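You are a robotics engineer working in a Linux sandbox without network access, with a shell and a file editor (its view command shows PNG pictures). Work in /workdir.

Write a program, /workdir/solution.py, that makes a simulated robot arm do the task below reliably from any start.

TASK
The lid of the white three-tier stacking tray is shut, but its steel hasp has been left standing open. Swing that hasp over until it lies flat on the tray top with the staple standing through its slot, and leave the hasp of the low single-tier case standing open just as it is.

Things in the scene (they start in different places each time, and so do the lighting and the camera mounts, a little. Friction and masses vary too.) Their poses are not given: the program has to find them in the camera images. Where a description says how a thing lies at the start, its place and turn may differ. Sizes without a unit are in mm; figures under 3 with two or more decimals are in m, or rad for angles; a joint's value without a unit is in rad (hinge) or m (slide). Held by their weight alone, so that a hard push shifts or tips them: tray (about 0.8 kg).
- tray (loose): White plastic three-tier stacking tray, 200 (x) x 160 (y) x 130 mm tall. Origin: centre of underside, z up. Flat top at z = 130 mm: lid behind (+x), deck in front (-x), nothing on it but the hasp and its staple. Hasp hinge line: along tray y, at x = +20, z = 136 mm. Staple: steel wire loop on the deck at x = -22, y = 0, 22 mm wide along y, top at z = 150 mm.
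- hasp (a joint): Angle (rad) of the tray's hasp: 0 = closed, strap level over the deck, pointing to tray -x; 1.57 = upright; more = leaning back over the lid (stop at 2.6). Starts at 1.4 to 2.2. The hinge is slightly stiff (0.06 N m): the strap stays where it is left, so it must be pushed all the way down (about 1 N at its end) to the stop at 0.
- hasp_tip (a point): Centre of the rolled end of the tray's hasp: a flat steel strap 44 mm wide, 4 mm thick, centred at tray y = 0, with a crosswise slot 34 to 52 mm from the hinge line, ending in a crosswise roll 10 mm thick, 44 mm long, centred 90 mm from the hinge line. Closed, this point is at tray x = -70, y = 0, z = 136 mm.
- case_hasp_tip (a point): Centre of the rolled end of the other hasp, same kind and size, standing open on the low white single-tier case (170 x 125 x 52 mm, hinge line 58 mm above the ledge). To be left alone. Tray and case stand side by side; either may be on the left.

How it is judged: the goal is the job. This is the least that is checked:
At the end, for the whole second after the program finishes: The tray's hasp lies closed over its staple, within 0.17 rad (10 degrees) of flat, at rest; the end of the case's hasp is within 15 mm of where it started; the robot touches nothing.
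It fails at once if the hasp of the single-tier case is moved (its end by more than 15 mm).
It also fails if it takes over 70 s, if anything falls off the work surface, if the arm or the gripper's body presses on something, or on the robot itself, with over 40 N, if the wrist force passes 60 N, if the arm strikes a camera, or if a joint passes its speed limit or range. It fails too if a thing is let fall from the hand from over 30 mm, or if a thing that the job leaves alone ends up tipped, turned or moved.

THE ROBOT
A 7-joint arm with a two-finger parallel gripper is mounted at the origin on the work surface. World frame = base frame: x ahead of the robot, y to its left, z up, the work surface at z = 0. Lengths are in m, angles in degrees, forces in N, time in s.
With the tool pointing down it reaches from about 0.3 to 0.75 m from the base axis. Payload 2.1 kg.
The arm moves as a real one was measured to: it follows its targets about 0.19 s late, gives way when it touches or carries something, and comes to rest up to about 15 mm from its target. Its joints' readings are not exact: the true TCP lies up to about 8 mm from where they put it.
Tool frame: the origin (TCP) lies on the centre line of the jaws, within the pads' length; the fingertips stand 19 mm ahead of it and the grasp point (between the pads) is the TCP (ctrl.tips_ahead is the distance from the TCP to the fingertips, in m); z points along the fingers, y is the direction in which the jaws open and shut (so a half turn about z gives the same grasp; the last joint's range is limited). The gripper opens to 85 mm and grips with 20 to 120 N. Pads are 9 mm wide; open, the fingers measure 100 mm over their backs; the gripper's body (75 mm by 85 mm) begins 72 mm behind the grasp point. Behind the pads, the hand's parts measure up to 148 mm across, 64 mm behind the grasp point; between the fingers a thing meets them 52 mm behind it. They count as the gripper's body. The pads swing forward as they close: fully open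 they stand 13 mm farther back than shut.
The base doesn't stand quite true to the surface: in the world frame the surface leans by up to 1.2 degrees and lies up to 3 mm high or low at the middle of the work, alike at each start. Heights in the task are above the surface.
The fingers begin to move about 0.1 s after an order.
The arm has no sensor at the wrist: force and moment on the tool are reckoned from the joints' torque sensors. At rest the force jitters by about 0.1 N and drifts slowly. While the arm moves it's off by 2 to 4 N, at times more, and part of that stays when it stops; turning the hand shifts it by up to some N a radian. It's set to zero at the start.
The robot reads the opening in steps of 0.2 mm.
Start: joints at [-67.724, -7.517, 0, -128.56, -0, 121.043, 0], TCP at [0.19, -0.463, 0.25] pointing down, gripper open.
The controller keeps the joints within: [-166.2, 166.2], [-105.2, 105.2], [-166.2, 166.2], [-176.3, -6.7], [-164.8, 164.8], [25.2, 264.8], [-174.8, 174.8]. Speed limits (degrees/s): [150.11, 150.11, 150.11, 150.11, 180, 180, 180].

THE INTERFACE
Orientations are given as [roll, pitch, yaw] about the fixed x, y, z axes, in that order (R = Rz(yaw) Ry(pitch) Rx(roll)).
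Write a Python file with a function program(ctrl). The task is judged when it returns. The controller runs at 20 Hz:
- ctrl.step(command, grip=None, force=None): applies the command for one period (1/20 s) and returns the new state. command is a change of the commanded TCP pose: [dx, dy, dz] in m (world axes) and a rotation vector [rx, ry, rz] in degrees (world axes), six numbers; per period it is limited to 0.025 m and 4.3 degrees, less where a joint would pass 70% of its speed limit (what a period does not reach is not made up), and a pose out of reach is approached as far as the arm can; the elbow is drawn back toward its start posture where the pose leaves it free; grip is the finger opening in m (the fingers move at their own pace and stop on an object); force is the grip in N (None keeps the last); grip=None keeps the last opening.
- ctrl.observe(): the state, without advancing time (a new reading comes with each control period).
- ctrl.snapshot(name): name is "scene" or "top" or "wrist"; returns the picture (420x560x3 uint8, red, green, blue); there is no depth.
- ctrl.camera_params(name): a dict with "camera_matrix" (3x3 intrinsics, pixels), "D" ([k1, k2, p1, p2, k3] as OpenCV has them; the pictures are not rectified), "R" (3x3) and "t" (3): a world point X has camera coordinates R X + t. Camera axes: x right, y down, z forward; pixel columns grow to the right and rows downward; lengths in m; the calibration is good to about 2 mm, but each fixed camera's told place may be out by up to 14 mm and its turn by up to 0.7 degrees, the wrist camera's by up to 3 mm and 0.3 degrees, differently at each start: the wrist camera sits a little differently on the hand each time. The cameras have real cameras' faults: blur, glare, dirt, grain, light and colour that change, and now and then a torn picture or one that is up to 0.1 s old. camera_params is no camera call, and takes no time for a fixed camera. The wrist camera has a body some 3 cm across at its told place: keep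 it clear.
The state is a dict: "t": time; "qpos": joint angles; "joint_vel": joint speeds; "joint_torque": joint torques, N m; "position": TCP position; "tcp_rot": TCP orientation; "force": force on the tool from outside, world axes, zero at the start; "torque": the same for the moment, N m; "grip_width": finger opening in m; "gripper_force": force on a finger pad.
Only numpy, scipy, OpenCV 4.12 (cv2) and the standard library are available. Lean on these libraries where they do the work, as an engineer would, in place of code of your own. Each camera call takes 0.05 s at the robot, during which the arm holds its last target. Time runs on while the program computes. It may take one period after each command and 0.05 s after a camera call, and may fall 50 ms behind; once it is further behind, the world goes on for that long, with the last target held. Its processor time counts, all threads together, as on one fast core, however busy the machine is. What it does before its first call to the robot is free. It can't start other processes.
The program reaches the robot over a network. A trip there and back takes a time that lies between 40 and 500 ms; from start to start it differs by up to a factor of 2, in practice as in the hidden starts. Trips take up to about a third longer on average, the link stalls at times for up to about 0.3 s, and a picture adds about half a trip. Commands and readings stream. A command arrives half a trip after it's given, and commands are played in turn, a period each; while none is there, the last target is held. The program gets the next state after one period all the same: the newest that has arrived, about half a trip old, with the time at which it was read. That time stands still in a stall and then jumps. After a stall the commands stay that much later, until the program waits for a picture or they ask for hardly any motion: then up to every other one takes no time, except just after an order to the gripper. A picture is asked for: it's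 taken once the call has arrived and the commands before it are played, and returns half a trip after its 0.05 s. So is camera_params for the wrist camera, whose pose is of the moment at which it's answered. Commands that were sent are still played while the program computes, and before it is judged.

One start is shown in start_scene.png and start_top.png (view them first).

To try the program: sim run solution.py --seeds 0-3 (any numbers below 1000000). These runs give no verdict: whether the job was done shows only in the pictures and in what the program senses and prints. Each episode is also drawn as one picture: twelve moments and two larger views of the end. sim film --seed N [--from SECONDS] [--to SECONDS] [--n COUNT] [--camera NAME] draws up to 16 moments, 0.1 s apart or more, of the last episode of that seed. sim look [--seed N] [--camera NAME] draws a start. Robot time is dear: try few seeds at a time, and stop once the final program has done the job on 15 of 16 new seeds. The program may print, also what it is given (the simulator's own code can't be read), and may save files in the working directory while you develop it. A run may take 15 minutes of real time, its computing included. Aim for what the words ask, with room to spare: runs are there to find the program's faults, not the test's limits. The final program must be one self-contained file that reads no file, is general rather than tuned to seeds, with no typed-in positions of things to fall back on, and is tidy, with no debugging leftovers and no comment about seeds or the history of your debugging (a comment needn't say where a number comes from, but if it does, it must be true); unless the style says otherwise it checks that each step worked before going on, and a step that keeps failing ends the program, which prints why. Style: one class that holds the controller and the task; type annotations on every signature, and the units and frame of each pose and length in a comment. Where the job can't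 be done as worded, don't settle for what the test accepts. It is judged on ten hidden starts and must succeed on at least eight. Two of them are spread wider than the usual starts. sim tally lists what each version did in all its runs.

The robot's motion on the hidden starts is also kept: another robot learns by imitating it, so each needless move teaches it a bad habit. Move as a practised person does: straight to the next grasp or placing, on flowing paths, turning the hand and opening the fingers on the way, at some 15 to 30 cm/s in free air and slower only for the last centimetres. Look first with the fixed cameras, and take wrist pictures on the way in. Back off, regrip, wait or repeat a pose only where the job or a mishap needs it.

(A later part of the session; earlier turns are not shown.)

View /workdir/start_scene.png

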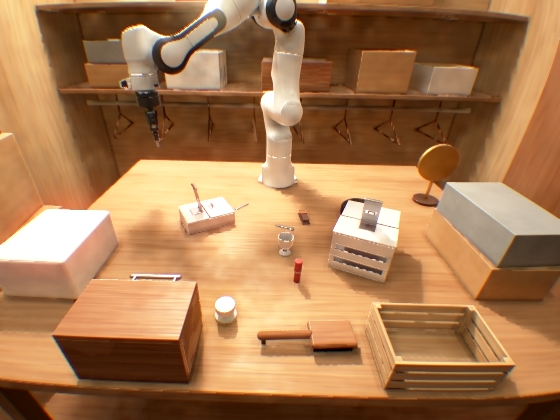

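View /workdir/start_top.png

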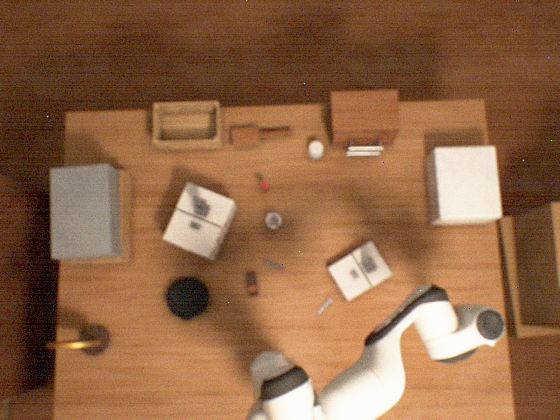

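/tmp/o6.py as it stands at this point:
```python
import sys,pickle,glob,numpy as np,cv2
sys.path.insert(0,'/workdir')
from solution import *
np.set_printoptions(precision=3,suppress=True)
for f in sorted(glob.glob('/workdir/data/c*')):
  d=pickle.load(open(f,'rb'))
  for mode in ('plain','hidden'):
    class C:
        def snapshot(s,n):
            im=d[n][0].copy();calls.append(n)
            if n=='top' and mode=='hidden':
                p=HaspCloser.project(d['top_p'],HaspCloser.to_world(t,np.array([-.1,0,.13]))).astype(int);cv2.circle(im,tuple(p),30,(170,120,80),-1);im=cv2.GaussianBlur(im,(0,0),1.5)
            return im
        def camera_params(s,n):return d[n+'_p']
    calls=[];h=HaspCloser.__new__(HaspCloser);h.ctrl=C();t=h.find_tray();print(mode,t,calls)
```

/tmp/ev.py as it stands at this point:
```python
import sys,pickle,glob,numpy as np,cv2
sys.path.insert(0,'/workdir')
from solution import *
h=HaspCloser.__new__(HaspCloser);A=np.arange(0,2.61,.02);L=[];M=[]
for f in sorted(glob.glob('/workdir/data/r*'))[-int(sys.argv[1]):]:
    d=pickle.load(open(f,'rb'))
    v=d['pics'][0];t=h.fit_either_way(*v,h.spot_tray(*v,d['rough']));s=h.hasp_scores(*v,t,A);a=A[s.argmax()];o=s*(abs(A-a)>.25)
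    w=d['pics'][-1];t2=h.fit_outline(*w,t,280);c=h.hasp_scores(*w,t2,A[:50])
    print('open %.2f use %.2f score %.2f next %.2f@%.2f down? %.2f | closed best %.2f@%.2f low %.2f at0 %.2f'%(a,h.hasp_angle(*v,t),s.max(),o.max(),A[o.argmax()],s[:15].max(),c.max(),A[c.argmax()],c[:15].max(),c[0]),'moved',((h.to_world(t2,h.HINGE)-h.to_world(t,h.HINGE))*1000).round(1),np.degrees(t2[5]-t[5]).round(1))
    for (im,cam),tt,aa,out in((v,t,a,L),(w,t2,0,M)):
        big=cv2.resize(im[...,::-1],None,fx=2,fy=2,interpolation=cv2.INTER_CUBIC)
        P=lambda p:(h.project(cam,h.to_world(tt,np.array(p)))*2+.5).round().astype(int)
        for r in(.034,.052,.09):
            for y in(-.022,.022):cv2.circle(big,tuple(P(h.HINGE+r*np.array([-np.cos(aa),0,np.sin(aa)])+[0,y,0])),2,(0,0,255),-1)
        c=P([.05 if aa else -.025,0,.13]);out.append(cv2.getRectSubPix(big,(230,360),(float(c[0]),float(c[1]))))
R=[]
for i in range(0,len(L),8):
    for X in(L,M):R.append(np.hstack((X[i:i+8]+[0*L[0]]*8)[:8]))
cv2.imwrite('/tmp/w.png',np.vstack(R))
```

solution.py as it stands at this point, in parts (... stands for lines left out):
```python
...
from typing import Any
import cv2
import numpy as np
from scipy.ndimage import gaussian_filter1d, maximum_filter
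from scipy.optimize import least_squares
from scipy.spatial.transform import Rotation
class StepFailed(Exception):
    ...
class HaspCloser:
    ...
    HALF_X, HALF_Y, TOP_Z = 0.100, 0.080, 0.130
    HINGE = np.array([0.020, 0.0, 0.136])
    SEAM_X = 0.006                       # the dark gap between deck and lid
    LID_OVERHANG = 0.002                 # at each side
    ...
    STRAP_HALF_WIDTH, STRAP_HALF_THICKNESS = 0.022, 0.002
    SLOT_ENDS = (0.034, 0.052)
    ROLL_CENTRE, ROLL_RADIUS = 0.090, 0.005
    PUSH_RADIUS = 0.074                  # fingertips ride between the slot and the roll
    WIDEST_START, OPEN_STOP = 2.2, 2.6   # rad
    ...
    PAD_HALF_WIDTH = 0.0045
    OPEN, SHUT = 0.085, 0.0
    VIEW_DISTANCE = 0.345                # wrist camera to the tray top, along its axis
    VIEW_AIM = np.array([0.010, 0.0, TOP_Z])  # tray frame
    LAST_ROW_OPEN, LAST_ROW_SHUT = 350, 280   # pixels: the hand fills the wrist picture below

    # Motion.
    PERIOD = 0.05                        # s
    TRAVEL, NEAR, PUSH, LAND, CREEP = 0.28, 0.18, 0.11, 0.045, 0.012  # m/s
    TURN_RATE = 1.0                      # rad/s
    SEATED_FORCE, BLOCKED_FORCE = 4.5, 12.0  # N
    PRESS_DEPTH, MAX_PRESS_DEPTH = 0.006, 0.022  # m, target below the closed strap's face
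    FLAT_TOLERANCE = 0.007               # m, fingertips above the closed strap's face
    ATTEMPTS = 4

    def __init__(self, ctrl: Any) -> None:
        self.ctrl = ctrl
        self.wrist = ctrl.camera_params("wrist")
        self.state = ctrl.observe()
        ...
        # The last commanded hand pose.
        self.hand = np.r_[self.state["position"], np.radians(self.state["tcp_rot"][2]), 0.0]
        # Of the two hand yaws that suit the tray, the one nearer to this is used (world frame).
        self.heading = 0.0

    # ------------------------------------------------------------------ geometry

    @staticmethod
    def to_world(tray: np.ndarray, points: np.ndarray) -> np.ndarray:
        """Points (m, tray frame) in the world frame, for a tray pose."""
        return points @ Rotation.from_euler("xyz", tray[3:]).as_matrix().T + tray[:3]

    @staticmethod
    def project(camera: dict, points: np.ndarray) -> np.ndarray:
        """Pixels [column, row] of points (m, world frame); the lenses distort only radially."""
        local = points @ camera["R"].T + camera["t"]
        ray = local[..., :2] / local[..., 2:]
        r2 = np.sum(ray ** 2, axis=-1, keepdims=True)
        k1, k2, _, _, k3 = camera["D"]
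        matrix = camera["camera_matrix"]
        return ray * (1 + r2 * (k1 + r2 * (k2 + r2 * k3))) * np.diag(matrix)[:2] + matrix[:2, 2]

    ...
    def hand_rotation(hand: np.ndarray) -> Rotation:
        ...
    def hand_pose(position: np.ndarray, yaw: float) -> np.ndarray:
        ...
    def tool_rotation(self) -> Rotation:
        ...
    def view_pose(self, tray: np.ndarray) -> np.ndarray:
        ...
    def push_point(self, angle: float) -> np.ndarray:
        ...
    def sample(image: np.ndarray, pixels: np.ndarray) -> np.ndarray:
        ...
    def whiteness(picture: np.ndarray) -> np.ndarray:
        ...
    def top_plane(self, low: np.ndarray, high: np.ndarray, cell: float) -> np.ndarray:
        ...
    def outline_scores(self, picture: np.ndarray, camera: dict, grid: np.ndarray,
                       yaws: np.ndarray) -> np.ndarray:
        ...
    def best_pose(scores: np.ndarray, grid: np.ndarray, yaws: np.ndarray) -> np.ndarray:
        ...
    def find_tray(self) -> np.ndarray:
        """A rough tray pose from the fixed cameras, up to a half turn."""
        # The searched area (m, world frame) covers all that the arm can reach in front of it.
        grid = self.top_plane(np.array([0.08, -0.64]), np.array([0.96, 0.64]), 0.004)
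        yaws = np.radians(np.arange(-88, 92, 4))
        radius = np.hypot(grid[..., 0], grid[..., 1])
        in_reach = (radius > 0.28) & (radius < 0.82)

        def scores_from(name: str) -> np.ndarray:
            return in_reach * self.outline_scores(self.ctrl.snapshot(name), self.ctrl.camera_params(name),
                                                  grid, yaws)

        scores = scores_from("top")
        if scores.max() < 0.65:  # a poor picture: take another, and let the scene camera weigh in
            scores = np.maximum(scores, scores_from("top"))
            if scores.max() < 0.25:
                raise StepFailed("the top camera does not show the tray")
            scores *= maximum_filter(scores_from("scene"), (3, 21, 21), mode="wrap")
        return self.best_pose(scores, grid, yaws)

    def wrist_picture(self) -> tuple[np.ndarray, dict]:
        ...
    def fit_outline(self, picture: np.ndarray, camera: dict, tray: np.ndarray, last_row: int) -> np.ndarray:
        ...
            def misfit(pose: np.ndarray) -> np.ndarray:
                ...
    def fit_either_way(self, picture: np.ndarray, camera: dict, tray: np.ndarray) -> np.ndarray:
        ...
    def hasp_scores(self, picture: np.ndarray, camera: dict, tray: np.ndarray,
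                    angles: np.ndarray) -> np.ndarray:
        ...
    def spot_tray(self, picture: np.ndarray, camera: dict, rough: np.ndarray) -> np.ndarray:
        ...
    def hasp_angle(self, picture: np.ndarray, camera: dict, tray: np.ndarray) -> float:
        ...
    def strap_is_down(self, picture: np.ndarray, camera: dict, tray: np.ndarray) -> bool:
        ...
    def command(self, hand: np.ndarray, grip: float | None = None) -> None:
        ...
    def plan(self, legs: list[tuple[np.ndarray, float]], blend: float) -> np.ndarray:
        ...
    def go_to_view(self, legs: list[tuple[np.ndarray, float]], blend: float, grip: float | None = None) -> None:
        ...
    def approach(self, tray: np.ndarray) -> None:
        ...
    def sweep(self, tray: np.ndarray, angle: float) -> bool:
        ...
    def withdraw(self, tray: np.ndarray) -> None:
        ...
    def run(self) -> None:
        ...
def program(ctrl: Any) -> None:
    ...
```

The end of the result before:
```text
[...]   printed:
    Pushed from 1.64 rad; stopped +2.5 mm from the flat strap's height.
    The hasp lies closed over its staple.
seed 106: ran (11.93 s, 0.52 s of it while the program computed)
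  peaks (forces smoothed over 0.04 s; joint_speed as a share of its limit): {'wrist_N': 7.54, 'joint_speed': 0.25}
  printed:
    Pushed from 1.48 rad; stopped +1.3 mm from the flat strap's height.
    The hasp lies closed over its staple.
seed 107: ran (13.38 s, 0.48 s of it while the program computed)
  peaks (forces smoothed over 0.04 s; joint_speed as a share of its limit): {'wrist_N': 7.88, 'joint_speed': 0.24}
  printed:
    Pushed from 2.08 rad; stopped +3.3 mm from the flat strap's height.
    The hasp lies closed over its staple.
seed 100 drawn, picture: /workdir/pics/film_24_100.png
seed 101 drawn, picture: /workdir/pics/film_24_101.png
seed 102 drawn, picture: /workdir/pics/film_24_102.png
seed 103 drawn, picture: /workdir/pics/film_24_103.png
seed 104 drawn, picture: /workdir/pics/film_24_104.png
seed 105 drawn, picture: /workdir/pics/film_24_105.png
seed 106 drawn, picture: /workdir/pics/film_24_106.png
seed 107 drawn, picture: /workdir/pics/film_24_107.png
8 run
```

```bash
cd /workdir; cat > /tmp/e.py <<'E'
import sys,glob,cv2,numpy as np
L=[]
for s in range(int(sys.argv[1]),int(sys.argv[1])+8):
    im=cv2.imread(sorted(glob.glob(f'/workdir/pics/film_*_{s}.png'))[-1])
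    c=lambda x,y:cv2.resize(im[y+70:y+170,x+75:x+235],(400,250),interpolation=cv2.INTER_CUBIC)
    L.append(np.vstack([c(0,0),c(900,450),im[700:1000,100:500]]))
cv2.imwrite('/tmp/w.png',np.vstack([np.hstack(L[:4]),np.hstack(L[4:])]))
E
python3 /tmp/e.py 100; sim film --seed 102 --from 7.5 --to 12 --n 12 --camera wrist
```

View /tmp/w.png

```text
picture: /workdir/pics/part_0_102.png
```

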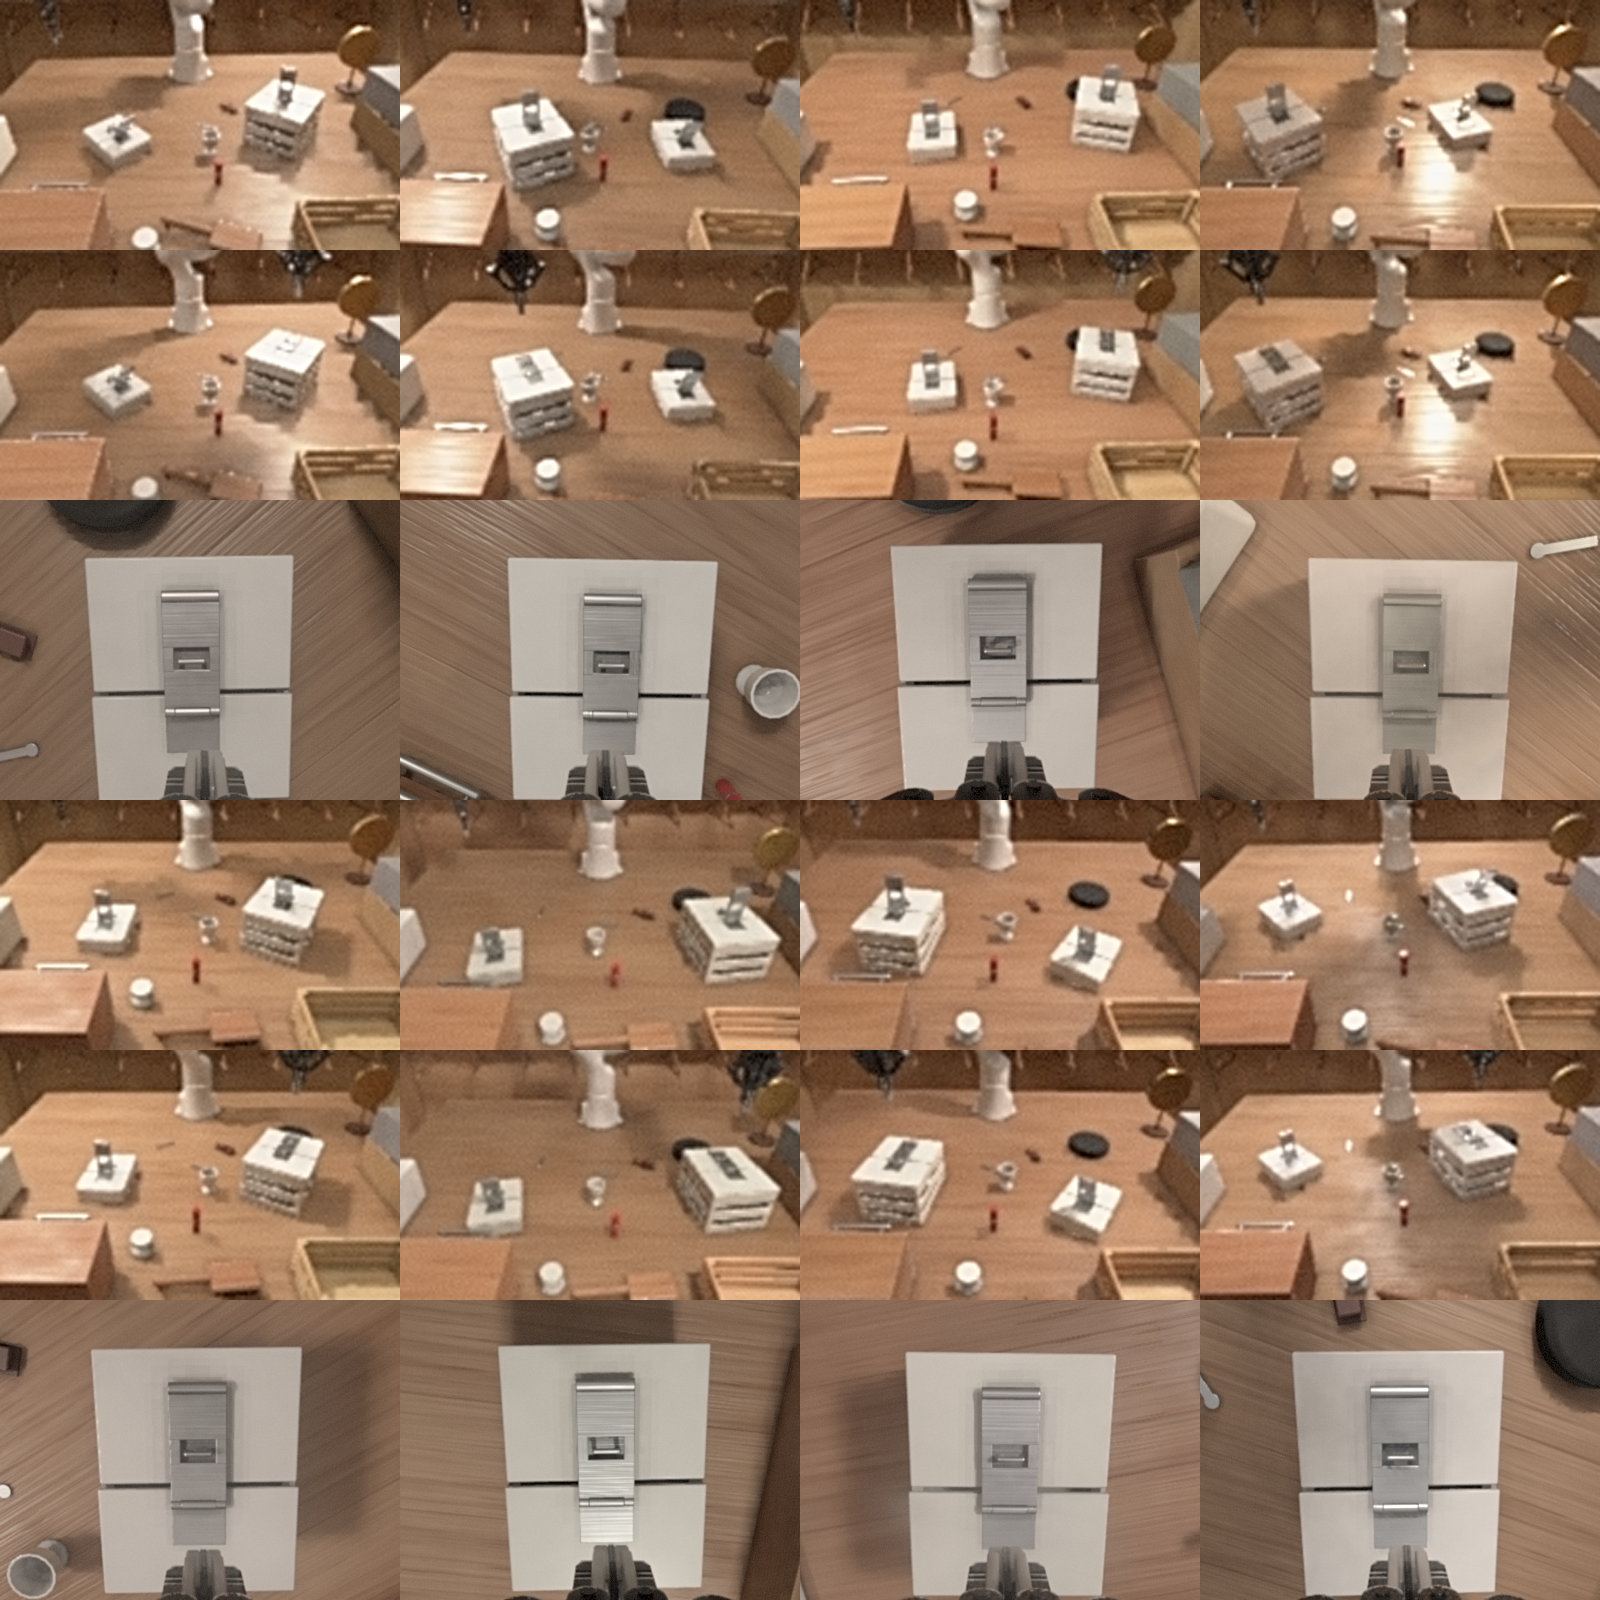

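View /workdir/pics/part_0_102.png

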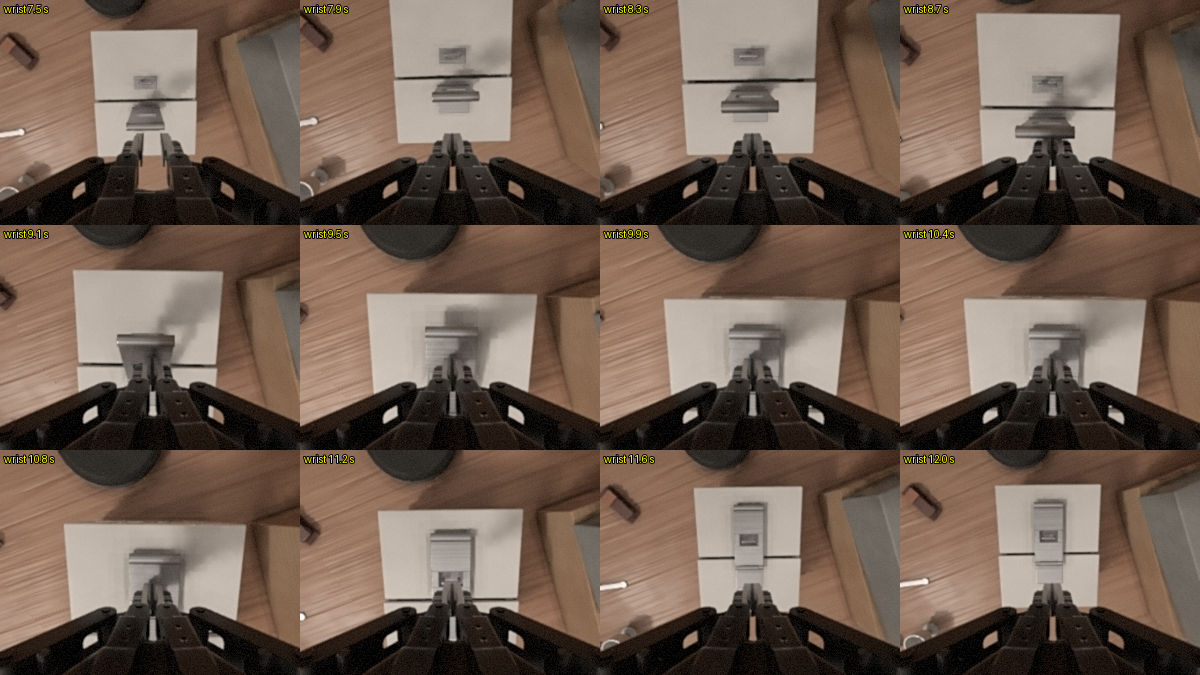

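```bash
cd /workdir; python3 - <<'E'
s=open('solution.py').read()
a=s.index('        """Pixels [column, row] of points');b=s.index("    @staticmethod\n    def hand_rotation")
s=s[:a]+'''        """Pixels [column, row] of points (m, world frame)."""
        pixels, _ = cv2.projectPoints(points.reshape(-1, 3), cv2.Rodrigues(camera["R"])[0], camera["t"],
                                      camera["camera_matrix"], camera["D"])
        return pixels.reshape(*points.shape[:-1], 2)

'''+s[b:]
s=s.replace("FLAT_TOLERANCE = 0.007","FLAT_TOLERANCE = 0.009")
s=s.replace("# The searched area (m, world frame) covers all that the arm can reach in front of it.","# The searched area (m, world frame): the arm's reach ahead of its base.")
open('solution.py','w').write(s)
E
python3 /tmp/o6.py && python3 /tmp/ev.py 3 && sim run solution.py --seeds 200-207 | grep -v drawn; python3 /tmp/e.py 200
```

View /tmp/w.png

```text
plain [ 0.628  0.224  0.     0.     0.    -0.908] ['top']
hidden [ 0.632  0.212  0.     0.     0.    -0.838] ['top', 'top', 'scene']
plain [ 0.572 -0.156  0.     0.     0.     0.908] ['top']
hidden [ 0.576 -0.152  0.     0.     0.     0.977] ['top', 'top', 'scene']
open 1.86 use 1.90 score 0.66 next 0.50@1.20 down? 0.15 | closed best 0.57@0.02 low 0.57 at0 0.56 moved [ 1.5  0.8 -0.7] 0.0
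open 2.14 use 2.30 score 0.49 next 0.44@1.32 down? 0.12 | closed best 0.67@0.06 low 0.67 at0 0.66 moved [-0.5 -1.1 -0.6] -0.1
open 1.96 use 2.04 score 0.66 next 0.41@2.22 down? 0.15 | closed best 0.59@0.20 low 0.59 at0 0.49 moved [-1.1  0.6  0.1] -0.0
seed 200: ran (13.31 s, 0.53 s of it while the program computed)
  peaks (forces smoothed over 0.04 s; joint_speed as a share of its limit): {'wrist_N': 8.76, 'joint_speed': 0.21}
  printed:
    Pushed from 1.72 rad; stopped +3.3 mm from the flat strap's height.
    The hasp lies closed over its staple.
seed 201: ran (15.05 s, 0.57 s of it while the program computed)
  peaks (forces smoothed over 0.04 s; joint_speed as a share of its limit): {'wrist_N': 10.49, 'joint_speed': 0.24}
  printed:
    Pushed from 2.26 rad; stopped +3.5 mm from the flat strap's height.
    The hasp lies closed over its staple.
seed 202: ran (14.95 s, 0.57 s of it while the program computed)
  peaks (forces smoothed over 0.04 s; joint_speed as a share of its limit): {'wrist_N': 10.32, 'joint_speed': 0.24}
  printed:
    Pushed from 2.20 rad; stopped +3.8 mm from the flat strap's height.
    The hasp lies closed over its staple.
seed 203: ran (14.5 s, 0.61 s of it while the program computed)
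  peaks (forces smoothed over 0.04 s; joint_speed as a share of its limit): {'wrist_N': 9.61, 'joint_speed': 0.22}
  printed:
    Pushed from 2.22 rad; stopped +6.1 mm from the flat strap's height.
    The hasp lies closed over its staple.
seed 204: ran (14.0 s, 0.57 s of it while the program computed)
  peaks (forces smoothed over 0.04 s; joint_speed as a share of its limit): {'wrist_N': 9.07, 'joint_speed': 0.22}
  printed:
    Pushed from 1.98 rad; stopped +3.7 mm from the flat strap's height.
    The hasp lies closed over its staple.
seed 205: ran (15.15 s, 0.53 s of it while the program computed)
  peaks (forces smoothed over 0.04 s; joint_speed as a share of its limit): {'wrist_N': 8.82, 'joint_speed': 0.24}
  printed:
    Pushed from 2.24 rad; stopped +2.9 mm from the flat strap's height.
    The hasp lies closed over its staple.
seed 206: ran (13.73 s, 0.53 s of it while the program computed)
  peaks (forces smoothed over 0.04 s; joint_speed as a share of its limit): {'wrist_N': 7.77, 'joint_speed': 0.24}
  printed:
    Pushed from 2.20 rad; stopped +4.5 mm from the flat strap's height.
    The hasp lies closed over its staple.
seed 207: ran (14.47 s, 0.51 s of it while the program computed)
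  peaks (forces smoothed over 0.04 s; joint_speed as a share of its limit): {'wrist_N': 8.25, 'joint_speed': 0.24}
  printed:
    Pushed from 2.30 rad; stopped +2.9 mm from the flat strap's height.
    The hasp lies closed over its staple.
8 run
```

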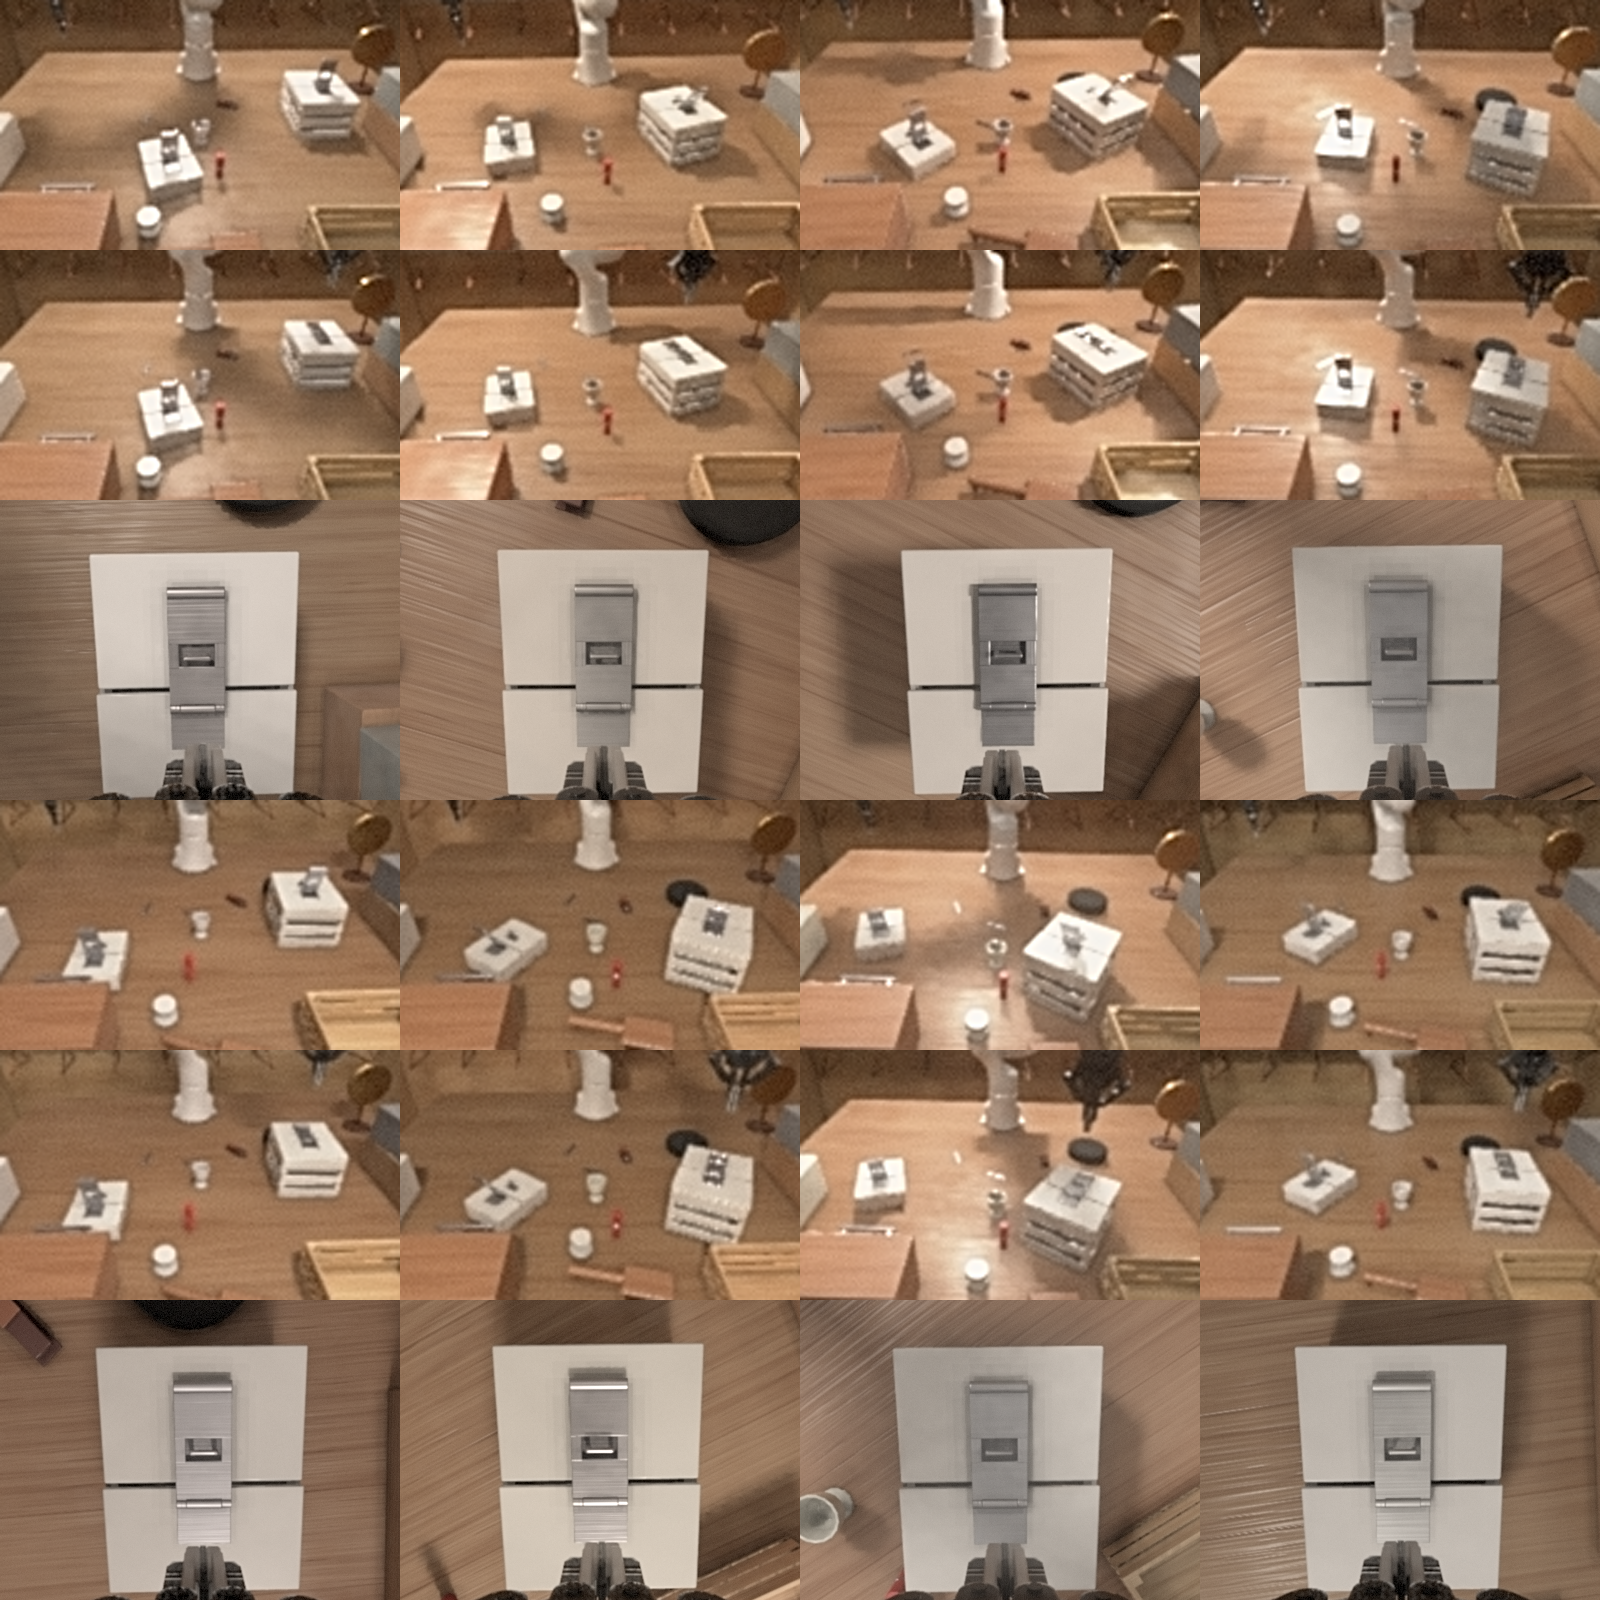

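```bash
cd /workdir; sim run solution.py --seeds 208-215 | grep -v drawn; python3 /tmp/e.py 208; sim tally; rm -f cap.py view.py dbg*.py; rm -rf __pycache__
```

View /tmp/w.png

```text
seed 208: ran (13.77 s, 0.56 s of it while the program computed)
  peaks (forces smoothed over 0.04 s; joint_speed as a share of its limit): {'wrist_N': 7.95, 'joint_speed': 0.25}
  printed:
    Pushed from 1.54 rad; stopped +1.5 mm from the flat strap's height.
    The hasp lies closed over its staple.
seed 209: ran (12.56 s, 0.55 s of it while the program computed)
  peaks (forces smoothed over 0.04 s; joint_speed as a share of its limit): {'wrist_N': 9.48, 'joint_speed': 0.25}
  printed:
    Pushed from 1.70 rad; stopped +1.5 mm from the flat strap's height.
    The hasp lies closed over its staple.
seed 210: ran (12.37 s, 0.6 s of it while the program computed)
  peaks (forces smoothed over 0.04 s; joint_speed as a share of its limit): {'wrist_N': 6.91, 'joint_speed': 0.2}
  printed:
    Pushed from 1.88 rad; stopped +2.5 mm from the flat strap's height.
    The hasp lies closed over its staple.
seed 211: ran (15.67 s, 0.49 s of it while the program computed)
  peaks (forces smoothed over 0.04 s; joint_speed as a share of its limit): {'wrist_N': 9.61, 'joint_speed': 0.27}
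  printed:
    Pushed from 1.92 rad; stopped +2.6 mm from the flat strap's height.
    The hasp lies closed over its staple.
seed 212: ran (12.65 s, 0.5 s of it while the program computed)
  peaks (forces smoothed over 0.04 s; joint_speed as a share of its limit): {'wrist_N': 7.67, 'joint_speed': 0.21}
  printed:
    Pushed from 1.96 rad; stopped +0.3 mm from the flat strap's height.
    The hasp lies closed over its staple.
seed 213: ran (12.41 s, 0.53 s of it while the program computed)
  peaks (forces smoothed over 0.04 s; joint_speed as a share of its limit): {'wrist_N': 7.58, 'joint_speed': 0.24}
  printed:
    Pushed from 1.46 rad; stopped +0.7 mm from the flat strap's height.
    The hasp lies closed over its staple.
seed 214: ran (14.13 s, 0.53 s of it while the program computed)
  peaks (forces smoothed over 0.04 s; joint_speed as a share of its limit): {'wrist_N': 8.53, 'joint_speed': 0.24}
  printed:
    Pushed from 1.98 rad; stopped +1.9 mm from the flat strap's height.
    The hasp lies closed over its staple.
seed 215: ran (12.39 s, 0.53 s of it while the program computed)
  peaks (forces smoothed over 0.04 s; joint_speed as a share of its limit): {'wrist_N': 7.49, 'joint_speed': 0.23}
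  printed:
    Pushed from 1.70 rad; stopped +3.0 mm from the flat strap's height.
    The hasp lies closed over its staple.
8 run
version 1, cap.py: 2 runs, on seeds 0-1; peak wrist force 0 N, highest fall 0 mm, largest shift of a thing to be left alone 0 mm
version 2, view.py: 4 runs, on seeds 3,5,9,11; peak wrist force 2 N, highest fall 0 mm, largest shift of a thing to be left alone 0 mm
version 3, dbg.py: 3 runs, on seeds 5,9,25; peak wrist force 11 N, highest fall 0 mm, largest shift of a thing to be left alone 0 mm
version 4, dbg.py: 5 runs, on seeds 11,28,32-33,37; peak wrist force 11 N, highest fall 0 mm, largest shift of a thing to be left alone 0 mm
version 5, dbg_lean.py: 1 runs, on seeds 5; peak wrist force 10 N, highest fall 0 mm, largest shift of a thing to be left alone 0 mm
version 6, dbg_retry.py: 1 runs, on seeds 28; peak wrist force 9 N, highest fall 0 mm, largest shift of a thing to be left alone 0 mm
version 7, solution.py: 8 runs, on seeds 100-107; peak wrist force 12 N, highest fall 0 mm, largest shift of a thing to be left alone 0 mm
version 8, solution.py as it stands: 16 runs, on seeds 200-215; peak wrist force 10 N, highest fall 0 mm, largest shift of a thing to be left alone 0 mm
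```

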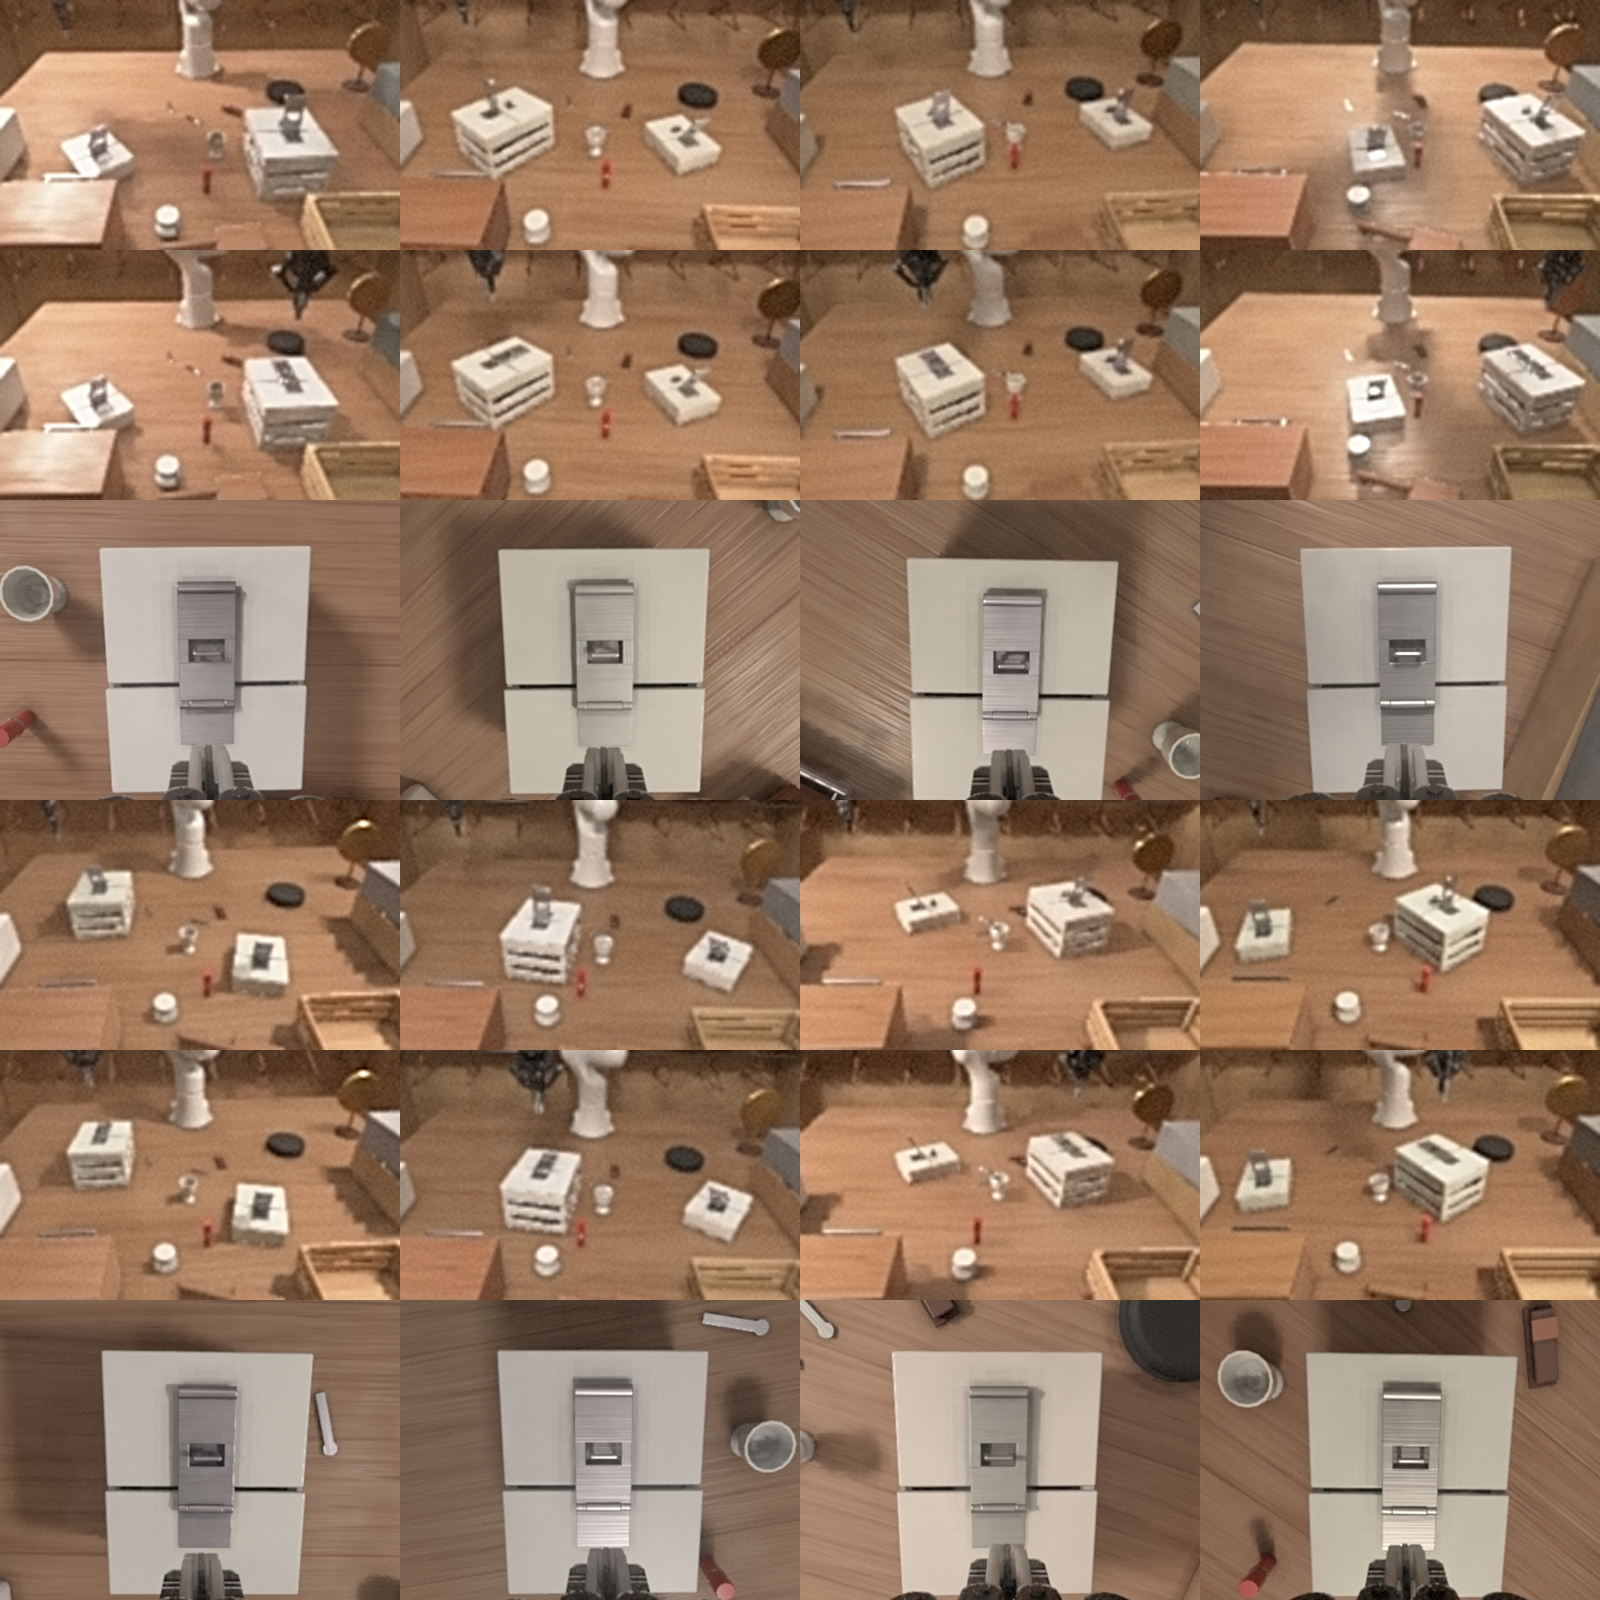

